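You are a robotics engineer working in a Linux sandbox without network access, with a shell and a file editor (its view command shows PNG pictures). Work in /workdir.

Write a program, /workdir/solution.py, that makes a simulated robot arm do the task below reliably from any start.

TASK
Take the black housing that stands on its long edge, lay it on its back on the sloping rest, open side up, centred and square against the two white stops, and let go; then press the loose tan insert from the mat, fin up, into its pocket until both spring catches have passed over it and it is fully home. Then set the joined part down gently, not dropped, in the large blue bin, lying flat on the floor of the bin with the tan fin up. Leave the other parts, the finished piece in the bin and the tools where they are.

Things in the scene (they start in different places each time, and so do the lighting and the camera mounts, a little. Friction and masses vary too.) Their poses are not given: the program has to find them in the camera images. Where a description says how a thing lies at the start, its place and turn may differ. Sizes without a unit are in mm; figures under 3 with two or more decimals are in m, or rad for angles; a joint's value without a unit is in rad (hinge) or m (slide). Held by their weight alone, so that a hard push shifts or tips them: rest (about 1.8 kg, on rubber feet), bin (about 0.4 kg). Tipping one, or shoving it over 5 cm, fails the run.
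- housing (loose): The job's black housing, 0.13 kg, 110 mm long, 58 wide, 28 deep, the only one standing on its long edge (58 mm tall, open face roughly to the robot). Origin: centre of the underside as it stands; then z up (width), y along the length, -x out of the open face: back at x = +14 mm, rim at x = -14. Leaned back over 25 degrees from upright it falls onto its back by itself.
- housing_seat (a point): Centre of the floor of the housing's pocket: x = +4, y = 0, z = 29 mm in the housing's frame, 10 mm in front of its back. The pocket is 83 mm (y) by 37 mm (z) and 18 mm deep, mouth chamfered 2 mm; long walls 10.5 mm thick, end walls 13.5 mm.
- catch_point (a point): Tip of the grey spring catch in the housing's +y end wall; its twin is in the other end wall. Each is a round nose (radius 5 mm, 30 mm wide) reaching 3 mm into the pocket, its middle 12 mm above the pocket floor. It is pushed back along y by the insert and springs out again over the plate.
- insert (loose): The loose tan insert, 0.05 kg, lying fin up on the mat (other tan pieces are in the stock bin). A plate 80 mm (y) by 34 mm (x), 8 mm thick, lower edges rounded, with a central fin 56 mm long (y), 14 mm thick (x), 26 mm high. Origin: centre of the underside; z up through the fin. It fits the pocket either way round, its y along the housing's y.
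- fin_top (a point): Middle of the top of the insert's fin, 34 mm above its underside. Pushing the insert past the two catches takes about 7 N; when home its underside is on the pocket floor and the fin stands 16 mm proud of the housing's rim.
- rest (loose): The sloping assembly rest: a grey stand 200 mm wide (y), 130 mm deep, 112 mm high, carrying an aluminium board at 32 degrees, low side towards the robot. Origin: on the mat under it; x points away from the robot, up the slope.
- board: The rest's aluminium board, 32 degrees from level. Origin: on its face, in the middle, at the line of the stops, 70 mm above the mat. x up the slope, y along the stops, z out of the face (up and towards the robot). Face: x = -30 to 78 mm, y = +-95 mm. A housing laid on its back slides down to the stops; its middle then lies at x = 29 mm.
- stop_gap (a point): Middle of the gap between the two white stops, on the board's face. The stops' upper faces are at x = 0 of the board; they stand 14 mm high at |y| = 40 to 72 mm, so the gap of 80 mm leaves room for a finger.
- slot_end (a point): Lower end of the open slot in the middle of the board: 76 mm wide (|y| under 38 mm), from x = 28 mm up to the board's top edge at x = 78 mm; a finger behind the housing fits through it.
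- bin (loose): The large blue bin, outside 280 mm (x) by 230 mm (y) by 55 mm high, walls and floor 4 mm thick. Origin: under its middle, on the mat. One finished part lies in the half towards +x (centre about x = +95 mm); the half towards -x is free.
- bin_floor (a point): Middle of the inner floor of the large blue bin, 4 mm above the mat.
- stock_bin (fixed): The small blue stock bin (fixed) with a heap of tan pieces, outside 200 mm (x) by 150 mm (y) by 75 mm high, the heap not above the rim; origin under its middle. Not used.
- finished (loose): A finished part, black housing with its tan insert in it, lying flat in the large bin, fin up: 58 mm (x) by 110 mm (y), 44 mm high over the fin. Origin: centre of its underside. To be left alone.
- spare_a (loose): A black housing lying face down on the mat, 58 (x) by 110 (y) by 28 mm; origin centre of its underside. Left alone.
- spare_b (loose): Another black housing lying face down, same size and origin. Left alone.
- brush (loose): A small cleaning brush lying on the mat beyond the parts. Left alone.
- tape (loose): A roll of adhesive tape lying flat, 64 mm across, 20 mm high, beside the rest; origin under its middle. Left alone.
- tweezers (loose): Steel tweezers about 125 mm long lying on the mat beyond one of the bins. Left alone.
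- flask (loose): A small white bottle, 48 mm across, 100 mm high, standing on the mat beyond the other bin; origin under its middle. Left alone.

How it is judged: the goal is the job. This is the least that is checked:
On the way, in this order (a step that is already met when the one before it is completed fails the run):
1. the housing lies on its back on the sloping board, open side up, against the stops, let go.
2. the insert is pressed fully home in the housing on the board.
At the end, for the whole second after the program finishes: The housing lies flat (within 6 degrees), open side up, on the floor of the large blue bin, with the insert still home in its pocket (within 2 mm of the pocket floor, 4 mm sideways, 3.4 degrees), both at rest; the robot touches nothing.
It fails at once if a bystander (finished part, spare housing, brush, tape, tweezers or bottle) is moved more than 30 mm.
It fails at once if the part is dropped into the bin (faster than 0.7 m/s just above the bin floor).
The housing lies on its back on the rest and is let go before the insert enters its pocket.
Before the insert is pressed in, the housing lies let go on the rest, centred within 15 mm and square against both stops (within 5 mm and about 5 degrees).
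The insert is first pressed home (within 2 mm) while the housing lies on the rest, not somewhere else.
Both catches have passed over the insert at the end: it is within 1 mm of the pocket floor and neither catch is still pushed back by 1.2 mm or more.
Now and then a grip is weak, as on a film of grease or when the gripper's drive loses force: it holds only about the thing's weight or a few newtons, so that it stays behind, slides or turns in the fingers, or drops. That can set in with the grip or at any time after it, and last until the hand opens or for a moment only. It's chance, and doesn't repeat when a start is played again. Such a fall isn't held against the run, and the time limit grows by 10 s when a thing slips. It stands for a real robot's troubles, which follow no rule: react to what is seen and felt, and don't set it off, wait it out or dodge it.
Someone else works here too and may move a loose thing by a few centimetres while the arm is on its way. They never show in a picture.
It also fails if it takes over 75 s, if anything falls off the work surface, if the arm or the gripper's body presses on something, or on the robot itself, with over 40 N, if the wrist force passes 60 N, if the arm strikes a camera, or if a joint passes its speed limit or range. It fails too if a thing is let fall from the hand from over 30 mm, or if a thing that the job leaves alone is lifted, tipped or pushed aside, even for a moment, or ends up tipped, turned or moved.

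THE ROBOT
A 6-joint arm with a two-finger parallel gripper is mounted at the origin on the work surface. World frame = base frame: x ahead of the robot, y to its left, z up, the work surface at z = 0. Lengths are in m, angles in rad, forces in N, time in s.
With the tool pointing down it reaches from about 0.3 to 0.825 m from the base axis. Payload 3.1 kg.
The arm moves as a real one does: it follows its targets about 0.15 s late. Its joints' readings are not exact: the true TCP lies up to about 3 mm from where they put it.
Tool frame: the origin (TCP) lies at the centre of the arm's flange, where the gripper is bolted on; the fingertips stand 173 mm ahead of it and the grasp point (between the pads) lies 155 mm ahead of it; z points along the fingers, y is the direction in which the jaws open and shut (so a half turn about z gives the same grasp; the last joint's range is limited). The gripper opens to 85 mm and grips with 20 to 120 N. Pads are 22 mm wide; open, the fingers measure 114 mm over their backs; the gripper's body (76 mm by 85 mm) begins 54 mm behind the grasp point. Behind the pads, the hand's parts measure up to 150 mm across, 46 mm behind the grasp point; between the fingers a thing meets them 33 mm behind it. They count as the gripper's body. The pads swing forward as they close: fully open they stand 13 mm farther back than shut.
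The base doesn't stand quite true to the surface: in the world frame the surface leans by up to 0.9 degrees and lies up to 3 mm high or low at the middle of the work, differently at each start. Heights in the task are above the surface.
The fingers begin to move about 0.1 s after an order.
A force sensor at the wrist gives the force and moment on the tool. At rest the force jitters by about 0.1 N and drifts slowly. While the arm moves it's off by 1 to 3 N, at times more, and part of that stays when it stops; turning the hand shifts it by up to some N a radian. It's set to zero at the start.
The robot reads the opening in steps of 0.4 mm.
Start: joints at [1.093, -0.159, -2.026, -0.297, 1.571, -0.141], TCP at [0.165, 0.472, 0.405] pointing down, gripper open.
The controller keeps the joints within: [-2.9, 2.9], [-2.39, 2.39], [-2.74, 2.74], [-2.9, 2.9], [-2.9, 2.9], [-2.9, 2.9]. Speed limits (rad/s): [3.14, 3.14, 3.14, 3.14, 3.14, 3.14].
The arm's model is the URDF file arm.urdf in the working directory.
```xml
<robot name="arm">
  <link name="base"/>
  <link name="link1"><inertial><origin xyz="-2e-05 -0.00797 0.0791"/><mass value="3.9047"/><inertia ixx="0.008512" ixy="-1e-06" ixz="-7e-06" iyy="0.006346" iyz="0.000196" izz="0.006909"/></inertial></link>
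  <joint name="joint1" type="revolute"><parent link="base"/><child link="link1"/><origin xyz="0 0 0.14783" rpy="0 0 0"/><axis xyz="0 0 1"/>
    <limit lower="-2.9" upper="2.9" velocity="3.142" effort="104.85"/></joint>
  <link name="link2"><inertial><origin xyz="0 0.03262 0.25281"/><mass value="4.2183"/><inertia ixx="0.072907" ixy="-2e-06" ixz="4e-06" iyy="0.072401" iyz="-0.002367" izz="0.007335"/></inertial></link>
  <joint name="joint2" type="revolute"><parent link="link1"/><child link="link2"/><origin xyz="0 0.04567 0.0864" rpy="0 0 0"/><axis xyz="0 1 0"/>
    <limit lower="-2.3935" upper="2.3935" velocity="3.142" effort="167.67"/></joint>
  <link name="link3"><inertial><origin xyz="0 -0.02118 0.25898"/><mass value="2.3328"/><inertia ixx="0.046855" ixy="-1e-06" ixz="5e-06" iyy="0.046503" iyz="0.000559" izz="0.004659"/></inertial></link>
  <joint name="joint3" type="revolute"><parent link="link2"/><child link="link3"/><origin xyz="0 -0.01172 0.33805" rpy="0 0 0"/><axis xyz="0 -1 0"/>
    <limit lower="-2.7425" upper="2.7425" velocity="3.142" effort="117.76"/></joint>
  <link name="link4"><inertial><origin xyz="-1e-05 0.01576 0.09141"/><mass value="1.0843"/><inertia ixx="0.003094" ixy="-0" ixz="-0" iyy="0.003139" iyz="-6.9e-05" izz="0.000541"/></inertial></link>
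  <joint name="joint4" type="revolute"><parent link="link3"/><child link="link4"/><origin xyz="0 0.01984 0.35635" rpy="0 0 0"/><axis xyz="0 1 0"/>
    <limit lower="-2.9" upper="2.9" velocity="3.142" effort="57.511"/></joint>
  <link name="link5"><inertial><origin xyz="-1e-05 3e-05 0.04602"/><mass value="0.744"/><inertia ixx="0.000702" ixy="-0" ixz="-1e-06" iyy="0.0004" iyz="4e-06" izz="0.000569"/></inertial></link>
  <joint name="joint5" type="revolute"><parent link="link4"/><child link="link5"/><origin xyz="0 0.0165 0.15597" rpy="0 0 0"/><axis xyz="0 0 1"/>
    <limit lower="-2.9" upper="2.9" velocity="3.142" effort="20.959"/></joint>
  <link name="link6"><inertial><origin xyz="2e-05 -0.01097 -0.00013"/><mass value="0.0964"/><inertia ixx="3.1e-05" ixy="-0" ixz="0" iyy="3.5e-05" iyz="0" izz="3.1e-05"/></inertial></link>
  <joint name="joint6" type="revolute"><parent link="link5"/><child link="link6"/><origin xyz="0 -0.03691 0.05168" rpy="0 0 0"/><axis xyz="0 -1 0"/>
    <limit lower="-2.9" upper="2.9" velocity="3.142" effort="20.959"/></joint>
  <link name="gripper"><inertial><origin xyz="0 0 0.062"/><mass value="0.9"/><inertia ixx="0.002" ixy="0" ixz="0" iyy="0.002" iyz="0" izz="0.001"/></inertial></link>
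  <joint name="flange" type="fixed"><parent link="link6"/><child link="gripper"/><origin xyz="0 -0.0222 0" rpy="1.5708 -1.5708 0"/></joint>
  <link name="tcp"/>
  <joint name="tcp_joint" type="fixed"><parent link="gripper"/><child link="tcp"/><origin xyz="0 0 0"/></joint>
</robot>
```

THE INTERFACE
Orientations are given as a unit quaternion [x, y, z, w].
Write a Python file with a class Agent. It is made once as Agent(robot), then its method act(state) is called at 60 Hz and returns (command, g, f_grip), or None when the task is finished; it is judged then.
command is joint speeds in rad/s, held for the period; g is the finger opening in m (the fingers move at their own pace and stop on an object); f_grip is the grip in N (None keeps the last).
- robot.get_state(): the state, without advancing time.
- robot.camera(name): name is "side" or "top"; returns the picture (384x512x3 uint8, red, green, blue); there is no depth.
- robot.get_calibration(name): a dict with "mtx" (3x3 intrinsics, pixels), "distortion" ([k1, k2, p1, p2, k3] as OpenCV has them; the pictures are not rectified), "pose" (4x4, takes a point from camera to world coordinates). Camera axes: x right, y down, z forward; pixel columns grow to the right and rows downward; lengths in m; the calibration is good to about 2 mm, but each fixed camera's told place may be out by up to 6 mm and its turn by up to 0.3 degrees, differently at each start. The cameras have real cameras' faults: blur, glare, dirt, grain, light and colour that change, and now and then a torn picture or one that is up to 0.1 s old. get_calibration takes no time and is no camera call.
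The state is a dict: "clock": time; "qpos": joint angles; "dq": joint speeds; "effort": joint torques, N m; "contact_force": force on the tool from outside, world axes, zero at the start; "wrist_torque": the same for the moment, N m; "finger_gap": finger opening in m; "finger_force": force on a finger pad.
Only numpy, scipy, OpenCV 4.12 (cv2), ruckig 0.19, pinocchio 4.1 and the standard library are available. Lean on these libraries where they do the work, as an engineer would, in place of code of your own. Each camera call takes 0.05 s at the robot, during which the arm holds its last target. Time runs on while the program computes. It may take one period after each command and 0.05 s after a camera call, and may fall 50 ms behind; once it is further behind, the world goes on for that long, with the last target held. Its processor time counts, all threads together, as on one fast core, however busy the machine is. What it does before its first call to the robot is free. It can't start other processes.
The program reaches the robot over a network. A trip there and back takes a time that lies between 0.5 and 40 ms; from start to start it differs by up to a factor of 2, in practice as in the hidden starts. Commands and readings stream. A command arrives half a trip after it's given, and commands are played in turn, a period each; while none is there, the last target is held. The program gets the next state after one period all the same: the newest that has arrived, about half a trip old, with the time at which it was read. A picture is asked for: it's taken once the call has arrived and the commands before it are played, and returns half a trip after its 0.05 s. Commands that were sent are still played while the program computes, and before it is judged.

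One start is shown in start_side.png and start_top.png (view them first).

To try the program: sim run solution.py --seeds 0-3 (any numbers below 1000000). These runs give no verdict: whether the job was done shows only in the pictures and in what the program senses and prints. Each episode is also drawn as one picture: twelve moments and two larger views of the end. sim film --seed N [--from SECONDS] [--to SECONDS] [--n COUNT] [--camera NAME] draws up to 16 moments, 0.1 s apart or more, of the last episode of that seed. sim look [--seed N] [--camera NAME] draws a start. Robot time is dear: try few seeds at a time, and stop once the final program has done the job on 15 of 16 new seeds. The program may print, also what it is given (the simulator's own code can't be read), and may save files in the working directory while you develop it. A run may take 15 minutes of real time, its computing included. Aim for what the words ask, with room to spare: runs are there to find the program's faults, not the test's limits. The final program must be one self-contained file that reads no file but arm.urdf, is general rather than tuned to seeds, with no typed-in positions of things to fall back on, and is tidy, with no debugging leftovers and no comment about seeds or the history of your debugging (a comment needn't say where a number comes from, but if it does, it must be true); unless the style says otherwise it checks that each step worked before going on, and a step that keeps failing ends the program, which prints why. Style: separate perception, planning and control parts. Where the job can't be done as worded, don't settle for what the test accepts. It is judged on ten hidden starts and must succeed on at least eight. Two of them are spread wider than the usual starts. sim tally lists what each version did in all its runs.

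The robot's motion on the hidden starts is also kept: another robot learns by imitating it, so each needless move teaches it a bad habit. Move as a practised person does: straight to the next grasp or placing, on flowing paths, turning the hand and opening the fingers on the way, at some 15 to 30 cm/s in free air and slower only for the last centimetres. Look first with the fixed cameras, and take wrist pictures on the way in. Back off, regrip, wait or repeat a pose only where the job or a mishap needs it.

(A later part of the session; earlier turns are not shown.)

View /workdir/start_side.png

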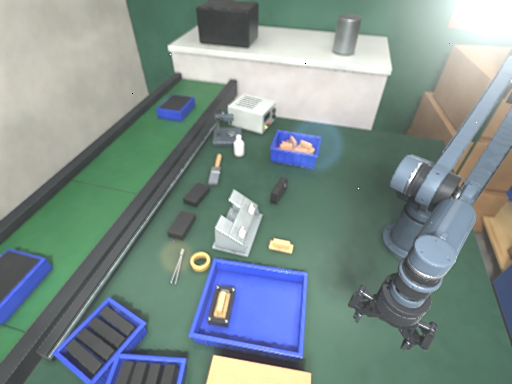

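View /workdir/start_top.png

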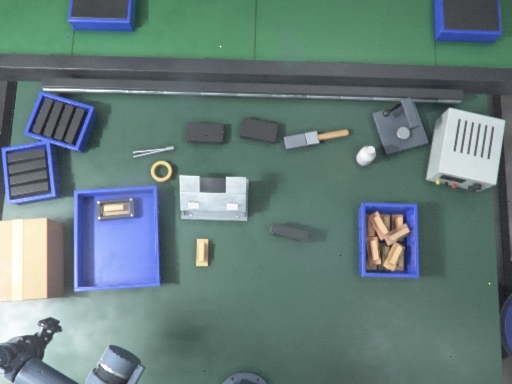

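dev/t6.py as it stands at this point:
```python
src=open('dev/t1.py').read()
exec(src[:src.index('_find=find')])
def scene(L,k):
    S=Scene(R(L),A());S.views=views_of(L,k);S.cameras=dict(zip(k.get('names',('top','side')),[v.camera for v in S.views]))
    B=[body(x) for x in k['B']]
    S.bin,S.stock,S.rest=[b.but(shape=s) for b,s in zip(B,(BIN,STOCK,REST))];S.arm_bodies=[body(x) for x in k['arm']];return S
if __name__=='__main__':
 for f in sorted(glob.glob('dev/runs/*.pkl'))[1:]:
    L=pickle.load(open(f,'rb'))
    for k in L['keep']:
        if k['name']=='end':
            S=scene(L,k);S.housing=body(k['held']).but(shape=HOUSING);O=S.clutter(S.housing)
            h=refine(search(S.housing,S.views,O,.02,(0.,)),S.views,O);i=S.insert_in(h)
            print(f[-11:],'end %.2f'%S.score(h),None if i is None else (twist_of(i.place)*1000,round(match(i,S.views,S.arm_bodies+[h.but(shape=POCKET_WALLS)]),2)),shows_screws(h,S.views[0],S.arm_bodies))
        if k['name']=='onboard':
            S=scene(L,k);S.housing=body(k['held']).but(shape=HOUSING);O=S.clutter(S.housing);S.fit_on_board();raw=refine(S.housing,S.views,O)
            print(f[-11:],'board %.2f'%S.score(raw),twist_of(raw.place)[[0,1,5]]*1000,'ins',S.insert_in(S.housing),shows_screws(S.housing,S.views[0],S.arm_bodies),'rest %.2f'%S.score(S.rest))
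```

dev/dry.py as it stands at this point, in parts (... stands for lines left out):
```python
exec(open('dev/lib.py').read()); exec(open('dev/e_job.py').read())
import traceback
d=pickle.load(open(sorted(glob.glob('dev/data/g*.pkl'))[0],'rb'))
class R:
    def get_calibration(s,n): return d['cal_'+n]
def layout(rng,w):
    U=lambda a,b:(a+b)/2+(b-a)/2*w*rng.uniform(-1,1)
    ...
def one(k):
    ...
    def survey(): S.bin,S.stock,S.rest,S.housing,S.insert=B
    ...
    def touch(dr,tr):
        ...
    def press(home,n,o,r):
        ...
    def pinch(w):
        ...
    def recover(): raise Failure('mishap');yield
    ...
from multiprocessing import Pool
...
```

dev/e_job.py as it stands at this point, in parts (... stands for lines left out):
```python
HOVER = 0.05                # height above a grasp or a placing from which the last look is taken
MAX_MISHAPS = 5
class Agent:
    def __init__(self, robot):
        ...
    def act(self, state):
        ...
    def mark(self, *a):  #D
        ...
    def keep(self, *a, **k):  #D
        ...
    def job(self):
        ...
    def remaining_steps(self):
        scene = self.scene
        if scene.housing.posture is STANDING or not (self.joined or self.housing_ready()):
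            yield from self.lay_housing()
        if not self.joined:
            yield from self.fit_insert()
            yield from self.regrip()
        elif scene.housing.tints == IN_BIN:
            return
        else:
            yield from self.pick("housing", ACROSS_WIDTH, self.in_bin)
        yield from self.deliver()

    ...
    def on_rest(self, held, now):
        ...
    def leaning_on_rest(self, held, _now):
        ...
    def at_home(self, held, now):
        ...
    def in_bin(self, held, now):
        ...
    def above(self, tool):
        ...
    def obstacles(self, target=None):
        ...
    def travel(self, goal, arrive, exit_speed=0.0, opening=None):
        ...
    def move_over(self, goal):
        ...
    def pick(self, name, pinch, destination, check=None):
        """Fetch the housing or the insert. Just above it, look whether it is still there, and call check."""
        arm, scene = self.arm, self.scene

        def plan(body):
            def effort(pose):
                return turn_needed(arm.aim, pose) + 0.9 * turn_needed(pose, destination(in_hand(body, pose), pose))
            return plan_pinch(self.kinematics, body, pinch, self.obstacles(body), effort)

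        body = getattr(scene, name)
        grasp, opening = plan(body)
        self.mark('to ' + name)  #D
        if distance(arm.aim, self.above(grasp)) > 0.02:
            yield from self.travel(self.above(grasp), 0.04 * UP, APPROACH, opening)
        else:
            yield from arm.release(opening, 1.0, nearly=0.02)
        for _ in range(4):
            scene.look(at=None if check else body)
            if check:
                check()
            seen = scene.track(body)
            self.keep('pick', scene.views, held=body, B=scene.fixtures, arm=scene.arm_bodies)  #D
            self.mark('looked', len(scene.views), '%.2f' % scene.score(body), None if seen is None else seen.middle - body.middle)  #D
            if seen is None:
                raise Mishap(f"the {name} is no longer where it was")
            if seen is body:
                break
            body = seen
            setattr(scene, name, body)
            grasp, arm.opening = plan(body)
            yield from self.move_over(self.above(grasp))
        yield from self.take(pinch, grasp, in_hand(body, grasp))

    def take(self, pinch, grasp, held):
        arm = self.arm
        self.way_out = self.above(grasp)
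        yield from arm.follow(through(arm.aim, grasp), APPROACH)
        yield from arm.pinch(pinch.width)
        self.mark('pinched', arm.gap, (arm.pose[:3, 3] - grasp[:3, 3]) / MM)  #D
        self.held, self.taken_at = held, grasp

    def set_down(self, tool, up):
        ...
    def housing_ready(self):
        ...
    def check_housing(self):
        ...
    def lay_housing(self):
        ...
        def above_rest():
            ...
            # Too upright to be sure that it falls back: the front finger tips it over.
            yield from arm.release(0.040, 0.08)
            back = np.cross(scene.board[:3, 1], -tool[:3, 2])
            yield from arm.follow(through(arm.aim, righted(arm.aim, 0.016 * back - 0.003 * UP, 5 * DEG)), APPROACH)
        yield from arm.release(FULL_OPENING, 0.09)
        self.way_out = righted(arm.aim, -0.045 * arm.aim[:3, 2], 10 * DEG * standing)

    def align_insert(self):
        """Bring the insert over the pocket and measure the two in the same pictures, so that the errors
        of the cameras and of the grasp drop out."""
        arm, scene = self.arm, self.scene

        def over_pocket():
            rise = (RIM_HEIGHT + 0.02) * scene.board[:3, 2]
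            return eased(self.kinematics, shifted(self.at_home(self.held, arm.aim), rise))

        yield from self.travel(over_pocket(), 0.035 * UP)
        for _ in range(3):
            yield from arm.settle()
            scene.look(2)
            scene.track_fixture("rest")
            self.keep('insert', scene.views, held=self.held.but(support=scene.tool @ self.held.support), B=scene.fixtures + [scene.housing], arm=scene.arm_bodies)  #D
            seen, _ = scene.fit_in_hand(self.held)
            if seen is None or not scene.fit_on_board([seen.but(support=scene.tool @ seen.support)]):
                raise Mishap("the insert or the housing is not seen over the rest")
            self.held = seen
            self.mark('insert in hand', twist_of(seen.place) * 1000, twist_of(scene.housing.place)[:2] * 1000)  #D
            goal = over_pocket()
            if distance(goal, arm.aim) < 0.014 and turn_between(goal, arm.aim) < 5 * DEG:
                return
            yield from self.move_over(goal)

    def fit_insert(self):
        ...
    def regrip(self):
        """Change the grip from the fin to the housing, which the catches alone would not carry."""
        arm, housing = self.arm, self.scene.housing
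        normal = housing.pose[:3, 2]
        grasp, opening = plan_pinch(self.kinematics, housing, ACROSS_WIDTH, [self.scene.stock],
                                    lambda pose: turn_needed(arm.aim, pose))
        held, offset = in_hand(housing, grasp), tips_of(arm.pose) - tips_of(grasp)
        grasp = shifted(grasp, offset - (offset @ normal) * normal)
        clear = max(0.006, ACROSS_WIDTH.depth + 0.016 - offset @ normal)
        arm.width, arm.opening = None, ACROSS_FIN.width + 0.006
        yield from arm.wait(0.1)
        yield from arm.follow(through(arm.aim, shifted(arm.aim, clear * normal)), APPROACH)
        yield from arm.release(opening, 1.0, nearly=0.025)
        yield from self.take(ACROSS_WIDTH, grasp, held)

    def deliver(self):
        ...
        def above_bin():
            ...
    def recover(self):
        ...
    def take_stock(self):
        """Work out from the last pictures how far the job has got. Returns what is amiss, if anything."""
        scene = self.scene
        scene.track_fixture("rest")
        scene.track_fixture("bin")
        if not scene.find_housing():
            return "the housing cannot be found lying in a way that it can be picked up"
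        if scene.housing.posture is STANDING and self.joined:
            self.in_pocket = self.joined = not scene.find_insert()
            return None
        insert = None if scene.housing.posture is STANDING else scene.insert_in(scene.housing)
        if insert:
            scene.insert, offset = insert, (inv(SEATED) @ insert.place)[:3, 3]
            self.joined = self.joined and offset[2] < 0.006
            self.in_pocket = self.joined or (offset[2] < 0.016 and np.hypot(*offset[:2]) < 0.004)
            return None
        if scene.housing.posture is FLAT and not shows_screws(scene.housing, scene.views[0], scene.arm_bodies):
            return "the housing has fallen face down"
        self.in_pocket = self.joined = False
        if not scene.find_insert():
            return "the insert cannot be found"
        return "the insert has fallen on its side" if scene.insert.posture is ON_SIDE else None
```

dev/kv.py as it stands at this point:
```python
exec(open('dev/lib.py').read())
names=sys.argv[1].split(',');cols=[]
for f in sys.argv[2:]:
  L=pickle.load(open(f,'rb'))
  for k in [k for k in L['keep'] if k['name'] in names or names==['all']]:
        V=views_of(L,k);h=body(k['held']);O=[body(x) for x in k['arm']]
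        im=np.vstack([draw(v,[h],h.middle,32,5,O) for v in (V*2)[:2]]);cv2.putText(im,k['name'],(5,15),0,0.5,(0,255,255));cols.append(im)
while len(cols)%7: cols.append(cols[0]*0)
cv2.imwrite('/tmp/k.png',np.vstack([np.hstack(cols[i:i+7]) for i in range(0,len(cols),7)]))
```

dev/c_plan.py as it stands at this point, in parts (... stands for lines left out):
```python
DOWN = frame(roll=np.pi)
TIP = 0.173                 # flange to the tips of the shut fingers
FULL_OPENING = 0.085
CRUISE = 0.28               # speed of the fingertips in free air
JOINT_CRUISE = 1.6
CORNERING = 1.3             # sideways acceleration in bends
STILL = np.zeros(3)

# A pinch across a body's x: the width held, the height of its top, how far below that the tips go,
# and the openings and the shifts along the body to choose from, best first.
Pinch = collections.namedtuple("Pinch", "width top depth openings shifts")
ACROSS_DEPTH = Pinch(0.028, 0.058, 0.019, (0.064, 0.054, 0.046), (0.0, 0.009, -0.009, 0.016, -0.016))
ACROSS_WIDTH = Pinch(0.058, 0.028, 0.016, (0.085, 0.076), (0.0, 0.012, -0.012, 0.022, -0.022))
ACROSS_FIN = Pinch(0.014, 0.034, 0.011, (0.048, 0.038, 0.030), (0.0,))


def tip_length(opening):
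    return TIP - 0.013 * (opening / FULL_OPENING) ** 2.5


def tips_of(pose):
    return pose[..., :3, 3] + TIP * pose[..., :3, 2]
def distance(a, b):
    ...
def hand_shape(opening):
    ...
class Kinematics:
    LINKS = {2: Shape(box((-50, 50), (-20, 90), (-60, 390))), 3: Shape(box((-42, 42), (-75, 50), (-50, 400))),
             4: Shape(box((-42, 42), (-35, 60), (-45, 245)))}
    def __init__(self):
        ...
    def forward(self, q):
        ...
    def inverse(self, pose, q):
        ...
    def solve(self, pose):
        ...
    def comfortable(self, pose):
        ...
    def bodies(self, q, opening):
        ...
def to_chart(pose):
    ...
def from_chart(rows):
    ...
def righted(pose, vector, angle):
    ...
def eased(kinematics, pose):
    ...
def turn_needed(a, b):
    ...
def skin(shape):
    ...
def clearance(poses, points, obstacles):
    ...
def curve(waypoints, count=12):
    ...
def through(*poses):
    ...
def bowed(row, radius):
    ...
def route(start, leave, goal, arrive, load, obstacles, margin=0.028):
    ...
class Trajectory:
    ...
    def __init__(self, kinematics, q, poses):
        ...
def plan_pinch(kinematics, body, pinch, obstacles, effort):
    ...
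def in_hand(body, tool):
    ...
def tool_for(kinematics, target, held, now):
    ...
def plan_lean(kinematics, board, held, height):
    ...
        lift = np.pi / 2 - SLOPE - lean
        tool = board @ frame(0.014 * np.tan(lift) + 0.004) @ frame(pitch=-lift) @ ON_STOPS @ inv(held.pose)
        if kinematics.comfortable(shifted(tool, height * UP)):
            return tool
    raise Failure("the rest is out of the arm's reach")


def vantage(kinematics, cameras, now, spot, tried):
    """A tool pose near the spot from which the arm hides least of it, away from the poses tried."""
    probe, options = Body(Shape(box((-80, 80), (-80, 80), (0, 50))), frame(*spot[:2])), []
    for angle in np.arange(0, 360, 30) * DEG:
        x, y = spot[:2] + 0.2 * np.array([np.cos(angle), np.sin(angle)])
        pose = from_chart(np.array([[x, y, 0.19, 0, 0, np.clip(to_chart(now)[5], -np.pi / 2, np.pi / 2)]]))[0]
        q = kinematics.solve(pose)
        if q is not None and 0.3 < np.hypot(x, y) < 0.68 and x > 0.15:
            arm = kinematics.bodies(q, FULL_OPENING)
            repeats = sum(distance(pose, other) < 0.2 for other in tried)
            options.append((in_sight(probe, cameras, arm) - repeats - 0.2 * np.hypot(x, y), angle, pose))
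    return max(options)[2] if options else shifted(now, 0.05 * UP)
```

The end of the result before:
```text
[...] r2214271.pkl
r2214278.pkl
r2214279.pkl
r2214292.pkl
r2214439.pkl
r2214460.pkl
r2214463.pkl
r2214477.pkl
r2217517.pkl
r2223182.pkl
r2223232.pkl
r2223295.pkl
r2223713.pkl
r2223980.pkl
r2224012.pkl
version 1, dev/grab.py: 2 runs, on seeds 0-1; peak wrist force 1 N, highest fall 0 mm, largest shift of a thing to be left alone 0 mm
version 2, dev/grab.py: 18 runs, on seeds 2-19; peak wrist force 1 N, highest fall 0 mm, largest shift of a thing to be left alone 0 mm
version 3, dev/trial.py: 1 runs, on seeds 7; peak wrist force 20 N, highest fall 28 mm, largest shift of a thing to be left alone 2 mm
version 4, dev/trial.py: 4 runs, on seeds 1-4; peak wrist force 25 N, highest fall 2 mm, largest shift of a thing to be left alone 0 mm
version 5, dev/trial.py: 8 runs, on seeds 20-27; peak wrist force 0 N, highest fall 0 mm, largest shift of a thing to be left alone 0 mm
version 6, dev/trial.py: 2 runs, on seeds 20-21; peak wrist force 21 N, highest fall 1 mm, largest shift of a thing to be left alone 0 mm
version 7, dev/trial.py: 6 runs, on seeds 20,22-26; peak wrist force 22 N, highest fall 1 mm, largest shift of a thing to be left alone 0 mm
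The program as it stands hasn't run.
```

```bash
cd /workdir; sed -n 150,302p dev/b_perc.py; OMP_NUM_THREADS=1 python dev/t6.py
```

```text
        """Measure short pieces of the outline: their points, sensitivities, offsets in pixels and weights."""
        points, normals, edge = self.camera.outline(body, others, spacing=1.0)
        if not len(points):
            return points, points, np.zeros(0), np.zeros(0)
        _, first, group, count = np.unique(edge, return_index=True, return_inverse=True, return_counts=True)
        piece = (np.arange(len(edge)) - first[group]) * np.ceil(count / 10)[group] // count[group]
        _, first, count = np.unique(group * 100 + piece, return_index=True, return_counts=True)
        plain, _, noise = self.channel(body.tints[0])
        steps = np.arange(-reach - 2, reach + 2.01, 0.1)
        profile = sample(plain, self.camera.project(points)[:, None] + normals[:, None] * steps[:, None])
        profile = np.add.reduceat(profile, first) / count[:, None]
        fall = -10 * gaussian_filter1d(profile, 7, axis=1, order=1, mode="nearest")
        crests = (fall == maximum_filter(fall, (1, 3))) & (abs(steps - swell) < reach + 0.7)
        peak = np.argmax(crests * fall * np.exp(-0.5 * ((steps - swell) / reach) ** 2), 1)
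        strength = (crests * fall)[np.arange(len(peak)), peak] / noise
        good = strength > 1
        variance = 0.25 ** 2 + (0.3 ** 2 + (4 / strength[good]) ** 2) / count[good]
        points = (np.add.reduceat(points, first) / count[:, None])[good]
        return points, self.camera.sensitivity(points, normals[first][good]), steps[peak][good], variance ** -0.5

    def contrast(self, body, others):
        """The colour just inside the body's outline over that just outside it."""
        points, normals, _ = self.camera.outline(body, others)
        if len(points) < 10:
            return np.ones(3)
        across = normals[:, None] * np.array([-3.0, -2.0, 4.0, 6.0])[:, None]
        colours = sample(self.image, self.camera.project(points)[:, None] + across) + 5
        return np.median(colours[:, :2], (0, 1)) / np.median(colours[:, 2:], (0, 1))


def match(body, views, others):
    """How well the pictures show the body where it is thought to be, from about 0 to 1."""
    sums, counts = zip(*[view.agreement(body, others, np.zeros((1, 3)), 1.5) for view in views])
    return float(sum(sums)[0]) / (sum(counts) + 5)


def in_sight(body, cameras, others):
    """The share of the body's outline that the others leave usable."""
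    seen, whole = (sum(len(c.outline(body, o, 2.5)[0]) for c in cameras) for o in (others, ()))
    return seen / (whole + 1e-9)


def search(body, views, others, radius, turns, step=0.004):
    """The body where it matches best among shifts and turns on its support."""
    line = np.arange(-round(radius / step), round(radius / step) + 1) * step
    grid = np.array([(x, y, 0.0) for x in line for y in line])
    best = -np.inf, body
    for turn in turns:
        trial = body.but(place=body.place @ frame(yaw=turn))
        sums, counts = zip(*[view.agreement(trial, others, grid @ body.support[:3, :3].T, 2.5) for view in views])
        scores = sum(sums) / (sum(counts) + 3)
        if scores.max() > best[0]:
            best = scores.max(), trial.but(place=shifted(trial.place, grid[scores.argmax()]))
    return best[1]


def robust_step(rows, offsets, weights, prior, travelled):
    """A robust least squares step for parameters with spreads `prior` that have moved by `travelled`."""
    rows, offsets, weights = np.vstack(rows) * prior, np.concatenate(offsets), np.concatenate(weights)
    error = offsets
    for _ in range(5):
        trust = weights ** 2 / (1 + (error / 2) ** 2)
        step = np.linalg.solve(rows.T @ (rows * trust[:, None]) + np.eye(len(prior)),
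                               rows.T @ (trust * offsets) - travelled / (prior + 1e-9))
        error = (offsets - rows @ step) * weights
    return step * prior


def twist_rows(sensitivity, points, about):
    """Pixel movement per unit of a twist expressed in the frame `about`."""
    local = sensitivity @ about[:3, :3]
    return np.c_[local, np.cross(apply(inv(about), points), local)]


def refine(body, views, others, freedom=ON_SUPPORT, reaches=(2.5, 2.0, 1.5)):
    """Fit the body's outline to the pictures.

    Blur makes bright things look larger, so each view's swelling of the outline is fitted as well.
    """
    prior = np.r_[freedom, np.full(len(views), 0.6)]
    travelled, step = np.zeros(len(prior)), np.zeros(len(prior))
    for reach in reaches:
        measured = []
        for k, view in enumerate(views):
            points, sensitivity, offsets, weights = view.edges(body, others, reach, step[6 + k])
            swell = np.tile(np.eye(len(views))[k], (len(points), 1))
            measured.append((np.c_[twist_rows(sensitivity, points, body.footing), swell], offsets, weights))
        step = robust_step(*zip(*measured), prior, travelled)
        travelled[:6] += step[:6]
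        body = body.but(place=body.place @ nudge(step[:6]))
    return body


def adjust(bodies, views, reaches):
    """Fit the cameras' poses, the table and the bodies on it together, changing them in place."""
    prior = np.r_[np.tile([0.003] * 3 + [0.15 * DEG] * 3, len(views)), [0, 0, 0.002, 0.4 * DEG, 0.4 * DEG, 0],
                  np.tile(np.r_[ON_SUPPORT, [0.5] * len(views)], len(bodies))]
    first, size, table = 6 * len(views) + 6, 6 + len(views), bodies[0].support
    travelled = np.zeros(len(prior))
    travelled[:first] = np.concatenate([twist_of(inv(v.camera.told) @ v.camera.pose) for v in views]
                                       + [twist_of(inv(LEVEL) @ table)])
    travelled[prior == 0] = 0
    for reach in reaches:
        measured = []
        for (i, body), (k, view) in itertools.product(enumerate(bodies), enumerate(views)):
            points, sensitivity, offsets, weights = view.edges(body, [b for b in bodies if b is not body], reach)
            rows, at = np.zeros((len(points), len(prior))), first + i * size
            rows[:, 6 * k:6 * k + 6] = -twist_rows(sensitivity, points, view.camera.pose)
            rows[:, first - 6:first] = twist_rows(sensitivity, points, table)
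            rows[:, at:at + 6] = twist_rows(sensitivity, points, body.footing)
            rows[:, at + 6 + k] = 1
            measured.append((rows, offsets, weights * min(1.0, 3 / np.sqrt(len(weights) + 1))))
        step = robust_step(*zip(*measured), prior, travelled)
        travelled[:first] += step[:first]
        table = table @ nudge(step[first - 6:first])
        for k, view in enumerate(views):
            view.camera.pose = view.camera.pose @ nudge(step[6 * k:6 * k + 6])
        for i, body in enumerate(bodies):
            body.support, body.place = table, body.place @ nudge(step[first + i * size:][:6])


def scan(model, views, others, turns, step=0.005, strips=3):
    """Slide the model's outline over a plan of the bench. Returns places, best scores and their turns.

    The outline changes with the line of sight, so the bench is taken in strips.
    """
    middle = apply(model.posture, model.shape.middle)
    grid = work_grid(step, middle[2])
    pad = int(2.2 * np.linalg.norm(model.shape.points - model.shape.middle, axis=1).max() / step)
    scores = np.zeros((len(turns), *grid.shape[:2]), np.float32)
    for view in views:
        camera = view.camera
        slopes = view.slopes(model.tints) * ~camera.cover(others)[..., None]
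        plan = [np.pad(part, pad) for part in cv2.split(sample(slopes, camera.project(grid)))]
        for columns in np.array_split(np.arange(grid.shape[1]), strips):
            centre, rows, width = grid[:, columns].mean((0, 1)), len(grid), len(columns)
            for score, turn in zip(scores, turns):
                trial = model.but(support=frame(*centre[:2], yaw=turn), place=frame(*-middle[:2]))
                points, normals, _ = camera.outline(trial, spacing=3.0)
                stride = len(points) // 40 + 1
                rays, normals = points[::stride] - camera.eye, normals[::stride]
                flat = camera.eye + rays * ((middle[2] - camera.eye[2]) / rays[:, 2:])
                cells = np.round((flat - centre)[:, :2] / step).astype(int).clip(-pad, pad) + (pad, pad + columns[0])
                total = np.zeros((rows, width), np.float32)
                for (i, j), normal in zip(cells.tolist(), (-normals / max(len(normals), 1)).tolist()):
                    for part, weight in zip(plan, normal):
                        total = cv2.scaleAdd(part[i:i + rows, j:j + width], weight, total)
                score[:, columns[0]:columns[-1] + 1] += cv2.dilate(total, np.ones((3, 3))) + total
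    return grid, scores.max(0), turns[scores.argmax(0)]


def collides(body, others):
    """Whether the body would reach well into one of the others."""
2212000.pkl board 0.66 [27.748  1.055 -2.206] ins None True rest 0.66
2212027.pkl board 0.59 [27.219  1.965  8.245] ins None True rest 0.77
2212238.pkl board 0.52 [26.09  -2.521 -0.269] ins None True rest 0.71
2212238.pkl end 0.65 (array([ -0.239,   2.324,  28.318, -13.782,  -3.643,  46.033]), 0.62) True
2212258.pkl board 0.55 [26.411 -5.855 -2.721] ins None True rest 0.65
2212258.pkl end 0.61 (array([ -0.074,  -1.158,  23.411, -24.148,   4.239,  52.526]), 0.54) False
2217517.pkl board 0.44 [26.675  0.684 -0.9  ] ins None True rest 0.59
2217517.pkl end 0.53 (array([  0.104,   2.308,  28.151, -16.291,   8.108,  23.368]), 0.62) True
2223182.pkl board 0.59 [26.64   0.081 -1.97 ] ins None True rest 0.75
2223182.pkl end 0.68 (array([  0.398,   3.187,  28.405, -12.463, -11.034,  29.156]), 0.63) True
2223232.pkl board 0.63 [27.936 -3.799 -6.917] ins None True rest 0.69
2223232.pkl end 0.53 (array([ -3.839,  -1.563,   9.778,  23.981,  -8.833, -39.947]), 0.65) False
2223295.pkl board 0.61 [ 26.052  -0.209 -11.374] ins None True rest 0.76
2223295.pkl end 0.55 (array([ -2.296,   0.164,  25.668, -25.564,  -4.252,  14.321]), 0.72) True
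2223713.pkl board 0.61 [25.985 -0.424  3.383] ins None True rest 0.67
2223713.pkl board 0.62 [25.985 -0.396  2.828] ins None True rest 0.67
2223713.pkl end 0.46 (array([ 1.158,  4.921, 23.806, -6.886,  0.256, 32.063]), 0.57) False
2223980.pkl board 0.56 [25.824  2.766  7.272] ins None True rest 0.56
2223980.pkl end 0.55 (array([  0.172,   2.766,  22.553,  -4.07 ,  -0.523, -20.624]), 0.57) True
2224012.pkl board 0.69 [24.929  0.396  6.785] ins None True rest 0.78
2224012.pkl end 0.62 (array([  0.691,   0.591,  28.8  ,  -9.119,  -5.895, -33.36 ]), 0.6) True
```

```bash
cd /workdir; python - <<'E'
p='dev/e_job.py';s=open(p).read()
s=s.replace("""            self.joined = self.joined and offset[2] < 0.006
            self.in_pocket = self.joined or (offset[2] < 0.016 and np.hypot(*offset[:2]) < 0.004)
""","""            self.in_pocket = self.joined or (offset[2] < 0.016 and np.hypot(*offset[:2]) < 0.004)
""")
open(p,'w').write(s)
E
cat > dev/y_inject.py <<'E'


# dev only: open the fingers for a moment in mid-carry, to exercise the recovery
_act=Agent.act
def act(s,state):
    out=_act(s,state)
    if out is None: return out
    n=sum(m[1]=='pinched' for m in s.log['marks'])
    if n==WHICH and s.held and not hasattr(s,'t_inj') and distance(s.arm.pose,s.taken_at)>DIST:
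        s.t_inj=state['clock']; print('INJECT',state['clock'],tips_of(s.arm.pose)); s.g_inj=s.arm.gap+0.008
    if hasattr(s,'t_inj') and state['clock']<s.t_inj+0.35: return out[0],s.g_inj,out[2]
    return out
Agent.act=act
E
cat > dev/inj.sh <<'E'
cd /workdir; (cat dev/[a-e]_*.py dev/z_log.py dev/y_inject.py; echo "WHICH,DIST=$2,$3") > dev/trial.py; sim run dev/trial.py --seeds $1 | sed 's/np\.float..//g'
E
bash dev/inj.sh 30 2 0.12
```

```text
seed 30: ran (22.93 s, 3.67 s of it while the program computed)
  peaks (forces smoothed over 0.04 s; joint_speed as a share of its limit): {'wrist_N': 3.89, 'joint_speed': 0.48}
  printed:
    0.79 to housing
    2.96 looked 1 0.32 [0. 0. 0.]
    4.12 pinched 0.026424 [ 0.3296 -0.9166  0.4602]
    5.95 housing in hand False [  4.0749   3.8741  -1.6165   0.0773   0.2198 -10.1634]
    5.95 lean 43
    6.71 creep
    7.42 touch [-0.2092 -1.0528 -0.4585]
    8.14 to insert
    9.91 on board [29.      1.9198] 0.57
    9.91 looked 2 0.51 [0. 0. 0.]
    11.32 pinched 0.011744 [ 0.0751 -0.0633  0.2766]
    INJECT 12.2333 [ 0.4712 -0.1455  0.1127]
    At 12.9 s: the part slipped out of the fingers.
    14.45 stock the insert has fallen on its side ('dark',) [ 0.5804 -0.0421  0.0992] False [ 0.4659 -0.0875  0.0134] True False False
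    17.14 stock the insert has fallen on its side ('dark',) [ 0.5804 -0.0421  0.0992] False [ 0.466  -0.0877  0.0134] True False False
    20.40 stock the insert has fallen on its side ('dark',) [ 0.5804 -0.0422  0.0992] False [ 0.4659 -0.0875  0.0134] True False False
    Giving up: the insert has fallen on its side.
    dev/runs/r2227206.pkl
seed 30 drawn, picture: /workdir/pics/film_42_30.png
1 run
```

View /workdir/pics/film_42_30.png

```bash
cd /workdir; cat dev/kv.py; cat > /tmp/v.py <<'E'
exec(open('dev/lib.py').read())
L=pickle.load(open(sys.argv[1],'rb'))
c=np.array(eval(sys.argv[2]))
rows=[]
for k in L['keep']:
    if k['name']=='recover':
        rows.append(np.hstack([draw(v,[],c,r=35,s=6) for v in views_of(L,k)]))
cv2.imwrite('/tmp/k.png',np.vstack(rows[:2]))
E
python /tmp/v.py dev/runs/r2227206.pkl "[0.466,-0.0875,0.013]"
```

View /tmp/k.png

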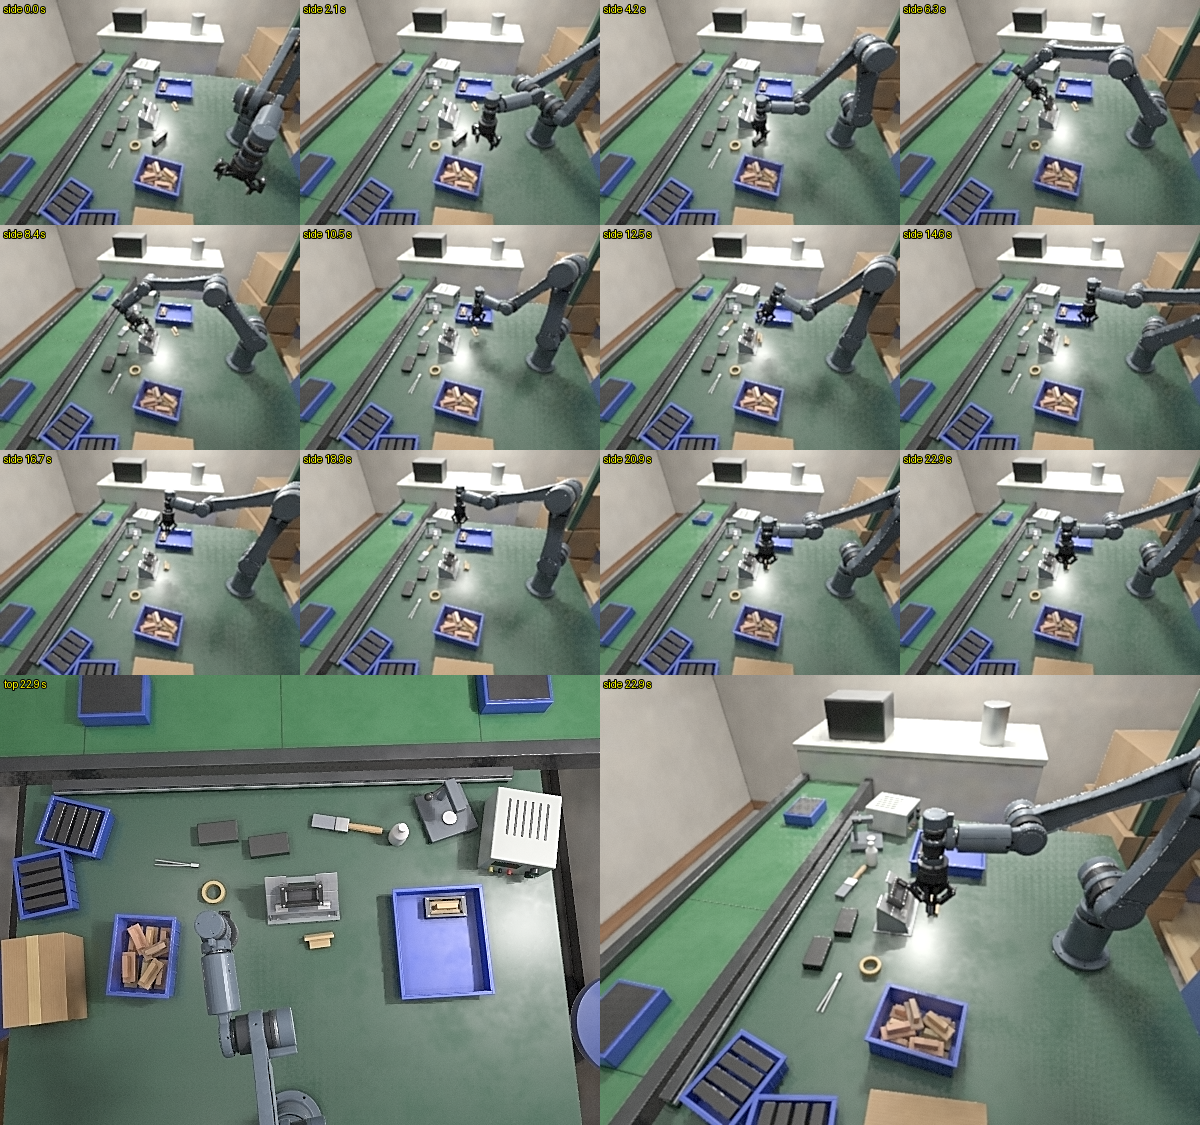

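```text
exec(open('dev/lib.py').read())
names=sys.argv[1].split(',');cols=[]
for f in sys.argv[2:]:
  L=pickle.load(open(f,'rb'))
  for k in [k for k in L['keep'] if k['name'] in names or names==['all']]:
        V=views_of(L,k);h=body(k['held']);O=[body(x) for x in k['arm']]
        im=np.vstack([draw(v,[h],h.middle,32,5,O) for v in (V*2)[:2]]);cv2.putText(im,k['name'],(5,15),0,0.5,(0,255,255));cols.append(im)
while len(cols)%7: cols.append(cols[0]*0)
cv2.imwrite('/tmp/k.png',np.vstack([np.hstack(cols[i:i+7]) for i in range(0,len(cols),7)]))
```

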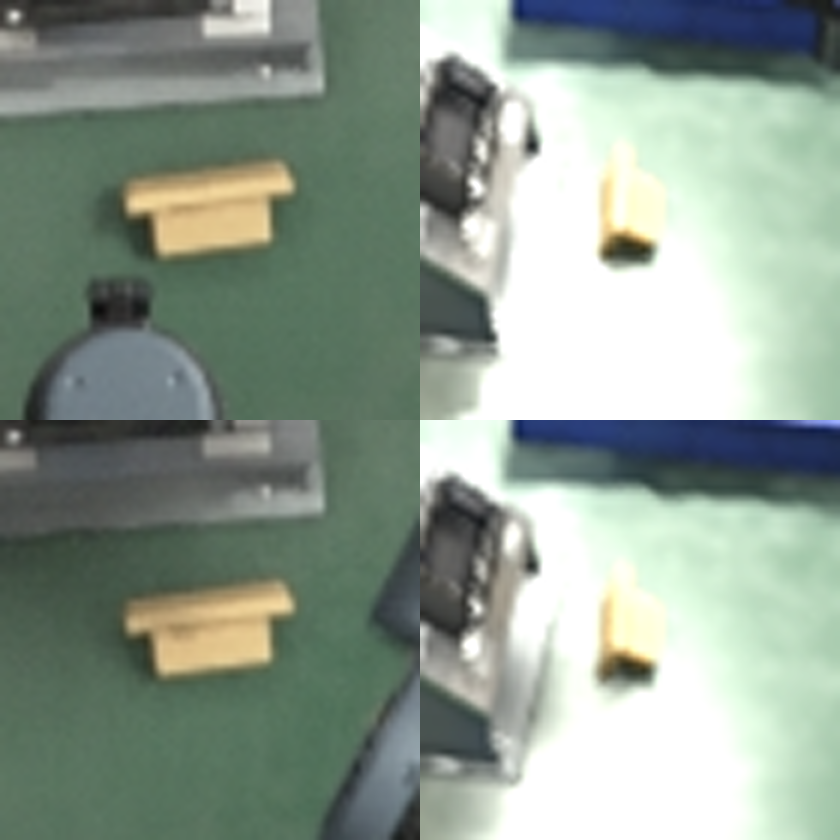

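```bash
cd /workdir; python - <<'E'
p='dev/c_plan.py';s=open(p).read()
s=s.replace("""def vantage(""",'''def plan_roll(kinematics, insert, spot, obstacles, now):
    """How to right an insert that lies on its side: it is pinched at the ends of its fin with the tool tilted
    one way, and stood on an edge at a free spot with the tool tilted the other way, so far round that it
    settles onto its plate. Returns the two tool poses and the insert as it will then lie."""
    hand, options = skin(hand_shape(FIN_LENGTH + 0.02)), []
    on_edge = frame(0.017) @ frame(pitch=31 * DEG) @ frame(-0.017)
    for tilt, flip in itertools.product(np.array([45, 35, 25]) * DEG, (FLAT, HALF_TURN)):
        tips = insert.footing @ frame(0.012, 0, 0.003 + 0.011 * np.sin(tilt), pitch=tilt)
        grasp = tips @ flip @ frame(z=tip_length(FIN_LENGTH)) @ DOWN
        for yaw in np.arange(0, 360, 30) * DEG:
            upright = insert.but(place=frame(*apply(inv(insert.support), spot)[:2], yaw=yaw), posture=FLAT)
            put = upright.pose @ on_edge @ inv(insert.pose) @ grasp
            poses = np.array([grasp, grasp @ frame(z=-0.05), put, put @ frame(z=-0.05)])
            if all(map(kinematics.comfortable, poses)):
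                room = min(clearance(poses, hand, obstacles).min(), 0.012)
                effort = turn_needed(now, grasp) + turn_needed(grasp, put) + 3 * abs(tilt - 42 * DEG)
                options.append((1000 * room - effort, room, grasp, put, upright))
    best = max(options, key=lambda option: option[0], default=None)
    if best is None or best[1] < 0.001:
        raise Failure("the insert lies on its side where the hand cannot get at it")
    return best[2:]


def vantage(''')
s=s.replace("ACROSS_FIN = Pinch(0.014, 0.034, 0.011, (0.048, 0.038, 0.030), (0.0,))\n","ACROSS_FIN = Pinch(0.014, 0.034, 0.011, (0.048, 0.038, 0.030), (0.0,))\nFIN_LENGTH = 0.056\n")
open(p,'w').write(s)
p='dev/e_job.py';s=open(p).read()
s=s.replace("self.take(pinch, grasp,","self.take(pinch.width, grasp,").replace("def take(self, pinch, grasp","def take(self, width, grasp").replace("arm.pinch(pinch.width)","arm.pinch(width)").replace("self.take(ACROSS_WIDTH, grasp","self.take(ACROSS_WIDTH.width, grasp")
s=s.replace("""        if not self.joined:
            yield from self.fit_insert()
""","""        if not self.joined:
            if scene.insert.posture is ON_SIDE:
                yield from self.right_insert()
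            yield from self.fit_insert()
""")
s=s.replace("""    def align_insert(self):""",'''    def right_insert(self):
        """Turn an insert that has fallen on its side fin up again, at the place where it first lay."""
        arm, scene = self.arm, self.scene
        grasp, put, upright = plan_roll(self.kinematics, scene.insert, scene.first_places[INSERT],
                                        self.obstacles(scene.insert), arm.aim)
        yield from self.travel(self.above(grasp), 0.03 * UP, APPROACH, FIN_LENGTH + 0.02)
        yield from self.take(FIN_LENGTH, grasp, in_hand(scene.insert, grasp))
        yield from self.travel(shifted(put, HOVER * UP), 0.01 * UP, APPROACH)
        yield from self.set_down(put, UP)
        scene.insert = upright
        yield from arm.release(FIN_LENGTH + 0.016)
        self.way_out = self.above(arm.aim)

    def align_insert(self):''')
s=s.replace("""        if not scene.find_insert():
            return "the insert cannot be found"
        return "the insert has fallen on its side" if scene.insert.posture is ON_SIDE else None""","""        return None if scene.find_insert() else "the insert cannot be found\"""")
open(p,'w').write(s)
E
cat dev/dry.py
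```

```text
exec(open('dev/lib.py').read()); exec(open('dev/e_job.py').read())
import traceback
d=pickle.load(open(sorted(glob.glob('dev/data/g*.pkl'))[0],'rb'))
class R:
    def get_calibration(s,n): return d['cal_'+n]
def layout(rng,w):
    U=lambda a,b:(a+b)/2+(b-a)/2*w*rng.uniform(-1,1)
    while 1:
        s=rng.choice([-1,1]);s2=rng.choice([-1,1]);P=lambda x,y,a:inv(LEVEL)@frame(x,y,yaw=a*DEG)
        B=[Body(BIN,LEVEL,P(U(.41,.56),s*U(.34,.44) if s>0 else -U(.35,.5),U(-7,7)),tints=('blue',)),Body(STOCK,LEVEL,P(U(.42,.56),-s*U(.32,.42),U(-8,8))),Body(REST,LEVEL,P(U(.48,.71),U(-.12,.1),U(-12,12))),
           Body(HOUSING,LEVEL,P(U(.39,.55),s2*U(.05,.31),U(-42,42)),STANDING,ON_MAT),Body(INSERT,LEVEL,P(U(.34,.55),-s2*U(.05,.28),rng.uniform(-90,90)),tints=TAN)]
        if min(np.hypot(*b.middle[:2]) for b in B)>0.38 and all(b.distance(apply(a.pose,skin(a.shape))).min()>0.02 and a.distance(apply(b.pose,skin(b.shape))).min()>0.02 for a,b in itertools.combinations(B,2)): return B
def one(k):
    rng=np.random.default_rng(k);B=layout(rng,float(sys.argv[2]));A=Agent(R());S=A.scene;arm=A.arm
    def survey(): S.bin,S.stock,S.rest,S.housing,S.insert=B
    S.survey=survey;S.look=lambda *a,**k:None;S.track=lambda b:b;S.fit_on_board=lambda *a:True;S.fit_in_hand=lambda h:(h,False);S.joined_in_bin=lambda:True;S.score=lambda b:0;S.tool=np.eye(4)
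    M=[];A.mark=lambda *a:M.append(a)
    def touch(dr,tr):
        yield from arm.follow(through(arm.aim,shifted(arm.aim,0.014*dr)),CREEP);return True
    def press(home,n,o,r):
        yield from arm.follow(through(arm.aim,home),PRESS_SPEED);return Stop(0,0.013,STILL)
    def pinch(w):
        arm.opening=w;yield from arm.wait(.4);arm.width=w
    def recover(): raise Failure('mishap');yield
    arm.touch,arm.press,arm.pinch,A.recover=touch,press,pinch,recover
    q=START_JOINTS.copy();s=q.copy();g=.085;t=0;worst=(1,'');vmax=0;Q=[];tips=[]
    try:
      while 1:
        o=A.act(dict(clock=t,qpos=q,dq=q*0,contact_force=np.zeros(3),wrist_torque=np.zeros(3),finger_gap=g,finger_force=70))
        if o is None: break
        s=s+o[0]*PERIOD;q=q+(s-q)*0.17;g+=np.clip(o[1]-g,-.0025,.0025);t+=PERIOD;vmax=max(vmax,abs(o[0]).max());Q.append(q)
        if len(Q)%3==0:
            T=arm.kinematics.forward(q);pts=skin(hand_shape(g));O=[S.bin.but(shape=BIN_WALLS),S.stock,S.rest]
            c=clearance(T[None],pts,O)[0]
            if A.held and np.linalg.norm(tips_of(T)-apply(S.board,np.array([.03,0,.03])))>0.07: c=min(c,clearance(T[None],apply(A.held.pose,skin(A.held.shape)),O)[0])
            if c<worst[0]: worst=(c,M[-1][0],round(t,1))
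    except Exception: traceback.print_exc()
    Q=np.array(Q)
    return k,round(t,1),'%.3f'%worst[0],worst[1:],'v%.2f'%vmax,'q6 %.2f q3 %.2f %.2f'%(abs(Q[:,5]).max(),Q[:,2].min(),Q[:,2].max()),[m[1] for m in M if m[0]=='lean'],S.board[:2,3],M[-1][0] if M else ''
from multiprocessing import Pool
for r in Pool(4).map(one,range(int(sys.argv[1]))): print(*r)
```

```bash
cd /workdir; python - <<'E'
s=open('dev/dry.py').read()
s=s.replace("    def survey(): S.bin,S.stock,S.rest,S.housing,S.insert=B\n","""    def survey():
        S.bin,S.stock,S.rest,S.housing,S.insert=B;S.first_places={INSERT:S.insert.middle}
        if len(sys.argv)>3:
            while 1:
                u=rng.uniform(0,1);p=S.insert.middle*(1-u)+S.rest.middle*u+rng.normal(0,.03,3)
                b=S.insert.but(place=inv(LEVEL)@frame(*p[:2],yaw=rng.uniform(-3.14,3.14)),posture=ON_SIDE)
                if all(a.distance(apply(b.pose,skin(b.shape))).min()>0.002 for a in B[:4]): break
            S.insert=b
""").replace("O=[S.bin.but(shape=BIN_WALLS),S.stock,S.rest]","O=[S.bin.but(shape=BIN_WALLS),S.stock,S.rest];low=min(low,apply(T,pts)[:,2].min())").replace("vmax=0;","vmax=0;low=1;").replace("'v%.2f'%vmax,","'v%.2f'%vmax,'low %.3f'%low,")
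open('dev/dry.py','w').write(s)
E
OMP_NUM_THREADS=1 python dev/dry.py 32 1.0 roll
```

```text
Giving up: the insert lies on its side where the hand cannot get at it.
Giving up: the insert lies on its side where the hand cannot get at it.
Giving up: the insert lies on its side where the hand cannot get at it.
Giving up: the insert lies on its side where the hand cannot get at it.
Giving up: the insert lies on its side where the hand cannot get at it.
Giving up: the insert lies on its side where the hand cannot get at it.
At 14.2 s: the way there is out of the arm's reach.
Giving up: mishap.
Giving up: the insert lies on its side where the hand cannot get at it.
0 27.9 0.012 ('pinched', 23.3) v1.60 low 0.003 q6 1.72 q3 -2.48 -0.43 [34] [ 0.672 -0.062] touch
1 26.5 0.011 ('touch', 10.6) v1.60 low 0.003 q6 2.21 q3 -2.44 -0.50 [30] [0.686 0.09 ] touch
2 14.2 0.019 ('creep', 7.0) v1.60 low 0.003 q6 1.72 q3 -2.69 -0.47 [32] [0.684 0.008] to insert
3 27.9 0.008 ('pinched', 11.6) v1.60 low 0.003 q6 2.24 q3 -2.60 -1.24 [44] [0.497 0.045] touch
4 26.3 0.012 ('pressed', 21.8) v1.60 low 0.003 q6 2.40 q3 -2.54 -0.91 [44] [ 0.524 -0.036] touch
5 26.0 0.010 ('touch', 9.6) v1.60 low 0.003 q6 2.37 q3 -2.57 -0.54 [42] [ 0.621 -0.024] touch
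6 28.2 0.005 ('pinched', 12.0) v1.60 low 0.003 q6 2.55 q3 -2.54 -0.79 [44] [0.574 0.047] touch
7 26.1 0.012 ('pressed', 21.8) v1.60 low 0.003 q6 2.23 q3 -2.65 -0.55 [36] [0.649 0.056] touch
8 7.7 0.018 ('creep', 7.0) v1.56 low 0.039 q6 1.74 q3 -2.51 -0.48 [44] [ 0.612 -0.001] touch
9 27.8 0.012 ('pinched', 23.5) v1.60 low 0.003 q6 2.69 q3 -2.66 -0.52 [30] [0.687 0.071] touch
10 26.6 0.012 ('pressed', 22.2) v1.60 low 0.003 q6 1.92 q3 -2.48 -0.46 [32] [ 0.683 -0.005] touch
11 7.6 0.018 ('touch', 6.9) v1.56 low 0.039 q6 1.64 q3 -2.54 -0.62 [44] [ 0.595 -0.051] touch
12 6.9 0.018 ('creep', 6.2) v1.47 low 0.039 q6 1.80 q3 -2.32 -0.61 [44] [ 0.598 -0.026] touch
13 7.1 0.018 ('touch', 6.5) v1.27 low 0.039 q6 1.74 q3 -2.21 -1.28 [44] [ 0.487 -0.051] touch
14 26.2 0.005 ('touch', 9.5) v1.60 low 0.003 q6 1.79 q3 -2.53 -0.46 [42] [ 0.625 -0.018] touch
15 26.7 0.012 ('pressed', 21.8) v1.60 low 0.003 q6 2.08 q3 -2.47 -0.46 [32] [0.683 0.046] touch
16 26.5 0.012 ('pressed', 22.1) v1.60 low 0.003 q6 2.60 q3 -2.51 -1.02 [44] [ 0.541 -0.051] touch
17 25.0 0.004 ('touch', 8.8) v1.60 low 0.003 q6 2.17 q3 -2.46 -0.83 [44] [0.564 0.08 ] touch
18 26.1 0.012 ('pressed', 21.4) v1.60 low 0.003 q6 2.56 q3 -2.50 -0.48 [40] [ 0.628 -0.088] touch
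19 27.5 0.012 ('pinched', 22.8) v1.60 low 0.003 q6 2.11 q3 -2.64 -0.92 [44] [ 0.559 -0.094] touch
20 8.1 0.018 ('creep', 7.5) v1.43 low 0.039 q6 2.04 q3 -2.48 -0.85 [44] [ 0.571 -0.037] touch
21 25.7 0.012 ('pinched', 21.5) v1.60 low 0.003 q6 1.80 q3 -2.59 -1.07 [44] [0.533 0.086] touch
22 27.6 0.012 ('pinched', 22.8) v1.60 low 0.003 q6 1.89 q3 -2.68 -0.49 [36] [ 0.653 -0.109] touch
23 26.0 0.012 ('pressed', 21.1) v1.60 low 0.003 q6 1.82 q3 -2.26 -0.52 [36] [0.656 0.091] touch
24 28.7 0.011 ('touch', 10.2) v1.60 low 0.003 q6 2.66 q3 -2.66 -1.30 [44] [0.48  0.041] touch
25 25.5 0.012 ('pinched', 21.1) v1.60 low 0.003 q6 2.50 q3 -2.52 -0.71 [44] [ 0.588 -0.01 ] touch
26 26.5 0.012 ('pinched', 21.7) v1.60 low 0.003 q6 2.47 q3 -2.53 -0.54 [32] [0.675 0.092] touch
27 7.6 0.018 ('creep', 7.0) v1.56 low 0.039 q6 2.16 q3 -2.42 -0.48 [40] [0.635 0.001] touch
28 26.9 0.012 ('pinched', 22.5) v1.60 low 0.003 q6 2.19 q3 -2.48 -0.54 [34] [0.659 0.097] touch
29 26.4 0.012 ('pinched', 21.8) v1.60 low 0.003 q6 2.40 q3 -2.53 -0.80 [44] [ 0.582 -0.053] touch
30 6.9 0.018 ('creep', 6.2) v1.39 low 0.039 q6 1.78 q3 -2.41 -0.89 [44] [ 0.56  -0.095] touch
31 26.6 0.012 ('pinched', 22.1) v1.60 low 0.003 q6 2.62 q3 -2.54 -0.58 [44] [ 0.599 -0.068] touch
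```

```bash
cd /workdir; bash dev/inj.sh 30 2 0.12; bash dev/inj.sh 31 1 0.11; bash dev/inj.sh 32 3 0.2
```

```text
seed 30: ran (27.67 s, 6.05 s of it while the program computed)
  peaks (forces smoothed over 0.04 s; joint_speed as a share of its limit): {'wrist_N': 8.63, 'joint_speed': 0.48}
  printed:
    0.68 to housing
    2.85 looked 1 0.32 [0. 0. 0.]
    3.94 pinched 0.026424 [ 0.4406 -1.3215  0.613 ]
    5.78 housing in hand False [ 4.0503  3.963  -1.6727  0.3387 -0.1195 -9.3329]
    5.78 lean 43
    6.59 creep
    7.26 touch [-0.2557 -0.532   0.6731]
    7.97 to insert
    9.74 on board [29.     1.759] 0.56
    9.74 looked 2 0.51 [0. 0. 0.]
    11.14 pinched 0.011744 [ 0.0903 -0.028   0.2745]
    INJECT 12.0583 [ 0.4712 -0.1456  0.1127]
    At 12.8 s: the part slipped out of the fingers.
    14.28 stock None ('dark',) [ 0.5804 -0.0422  0.0992] False [ 0.4653 -0.0877  0.0134] True False False
    At 14.3 s: the way there is out of the arm's reach.
    16.74 stock None ('dark',) [ 0.5804 -0.042   0.0992] False [ 0.4652 -0.0876  0.0134] True False False
    At 16.7 s: the way there is out of the arm's reach.
    19.69 stock None ('dark',) [ 0.5804 -0.0421  0.0992] False [ 0.4652 -0.0877  0.0134] True False False
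    At 19.7 s: the way there is out of the arm's reach.
    22.16 stock None ('dark',) [ 0.5804 -0.042   0.0992] False [ 0.4652 -0.0877  0.0134] True False False
    At 22.2 s: the way there is out of the arm's reach.
    25.04 stock None ('dark',) [ 0.5804 -0.0421  0.0992] False [ 0.4652 -0.0877  0.0134] True False False
    At 25.0 s: the way there is out of the arm's reach.
    Giving up: a step keeps going wrong.
    dev/runs/r2230337.pkl
seed 30 drawn, picture: /workdir/pics/film_43_30.png
1 run
seed 31: ran (32.36 s, 2.01 s of it while the program computed)
  peaks (forces smoothed over 0.04 s; joint_speed as a share of its limit): {'wrist_N': 19.42, 'joint_speed': 0.5}; upsets: ['housing was moved 18 mm at 3.0 s']
  printed:
    0.77 to housing
    3.75 looked 1 0.51 [0.0002 0.0206 0.0001]
    4.28 looked 1 0.62 [0. 0. 0.]
    5.54 pinched 0.026424 [0.2466 0.2743 0.6468]
    INJECT 6.5083 [ 0.5062 -0.1209  0.1222]
    At 7.3 s: the part slipped out of the fingers.
    9.09 stock None ('black',) [ 0.5486 -0.1124  0.0304] True [0.4793 0.1053 0.0188] False False False
    9.09 to housing
    11.63 looked 1 0.59 [0. 0. 0.]
    12.67 pinched 0.026424 [0.2858 0.377  0.6187]
    14.43 housing in hand False [ 2.7757  0.2117 -2.5985 -0.446   0.1405  5.8324]
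    14.43 lean 42
    15.15 creep
    15.73 touch [-0.2196 -0.0062  1.8574]
    16.47 to insert
    18.33 on board [29.      6.6533] 0.52
    18.33 looked 2 0.72 [0. 0. 0.]
    19.53 pinched 0.011744 [0.1685 0.0258 0.5494]
    21.43 insert in hand [ 0.0616  0.1228  0.4563 -0.0382 -0.1444 14.8338] [29.    -0.456]
    24.07 pressed ((2.4), (13.4), array([ -2.6959, -18.5408,   0.    ])) [ 2.2148 -1.2538  2.4006]
    25.86 pinched 0.056518 [-0.1701  0.0213  0.432 ]
    29.01 creep
    29.79 touch [ 0.2919  0.1065 -0.9281]
    dev/runs/r2231455.pkl
seed 31 drawn, picture: /workdir/pics/film_44_31.png
1 run
seed 32: ran (31.07 s, 1.9 s of it while the program computed)
  peaks (forces smoothed over 0.04 s; joint_speed as a share of its limit): {'wrist_N': 22.65, 'joint_speed': 0.49}
  printed:
    1.02 to housing
    3.85 looked 1 0.68 [0. 0. 0.]
    4.95 pinched 0.026424 [-0.0797 -0.9236  0.6254]
    6.87 housing in hand False [ 1.8933  3.3052  0.0094 -0.0521  0.6427  1.0807]
    6.87 lean 44
    7.61 creep
    8.28 touch [-0.2059 -0.0469  0.6569]
    8.99 to insert
    10.81 on board [29.      1.0143] 0.63
    10.81 looked 2 0.73 [0. 0. 0.]
    11.97 pinched 0.011744 [0.2709 0.298  0.7217]
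    13.92 insert in hand [ -2.1274   2.3927  -0.8895   0.1598   0.835  -17.1188] [29.      1.0699]
    16.69 pressed ((-0.7), (13.4), array([ -2.9301, -14.6707,  -0.    ])) [ 1.5719  1.1012 -0.7076]
    18.44 pinched 0.056518 [-0.4067  0.6867  0.3948]
    INJECT 19.6917 [ 0.499  -0.0944  0.1271]
    At 20.5 s: the part slipped out of the fingers.
    21.91 stock None ('black',) [ 0.4558 -0.206   0.014 ] False [ 0.4531 -0.2026  0.043 ] False True True
    21.91 to housing
    24.25 looked 1 0.70 [0. 0. 0.]
    25.29 pinched 0.056518 [0.8369 1.1985 0.9419]
    27.85 creep
    28.40 touch [0.0196 0.023  3.39  ]
    dev/runs/r2232378.pkl
seed 32 drawn, picture: /workdir/pics/film_45_32.png
1 run
```

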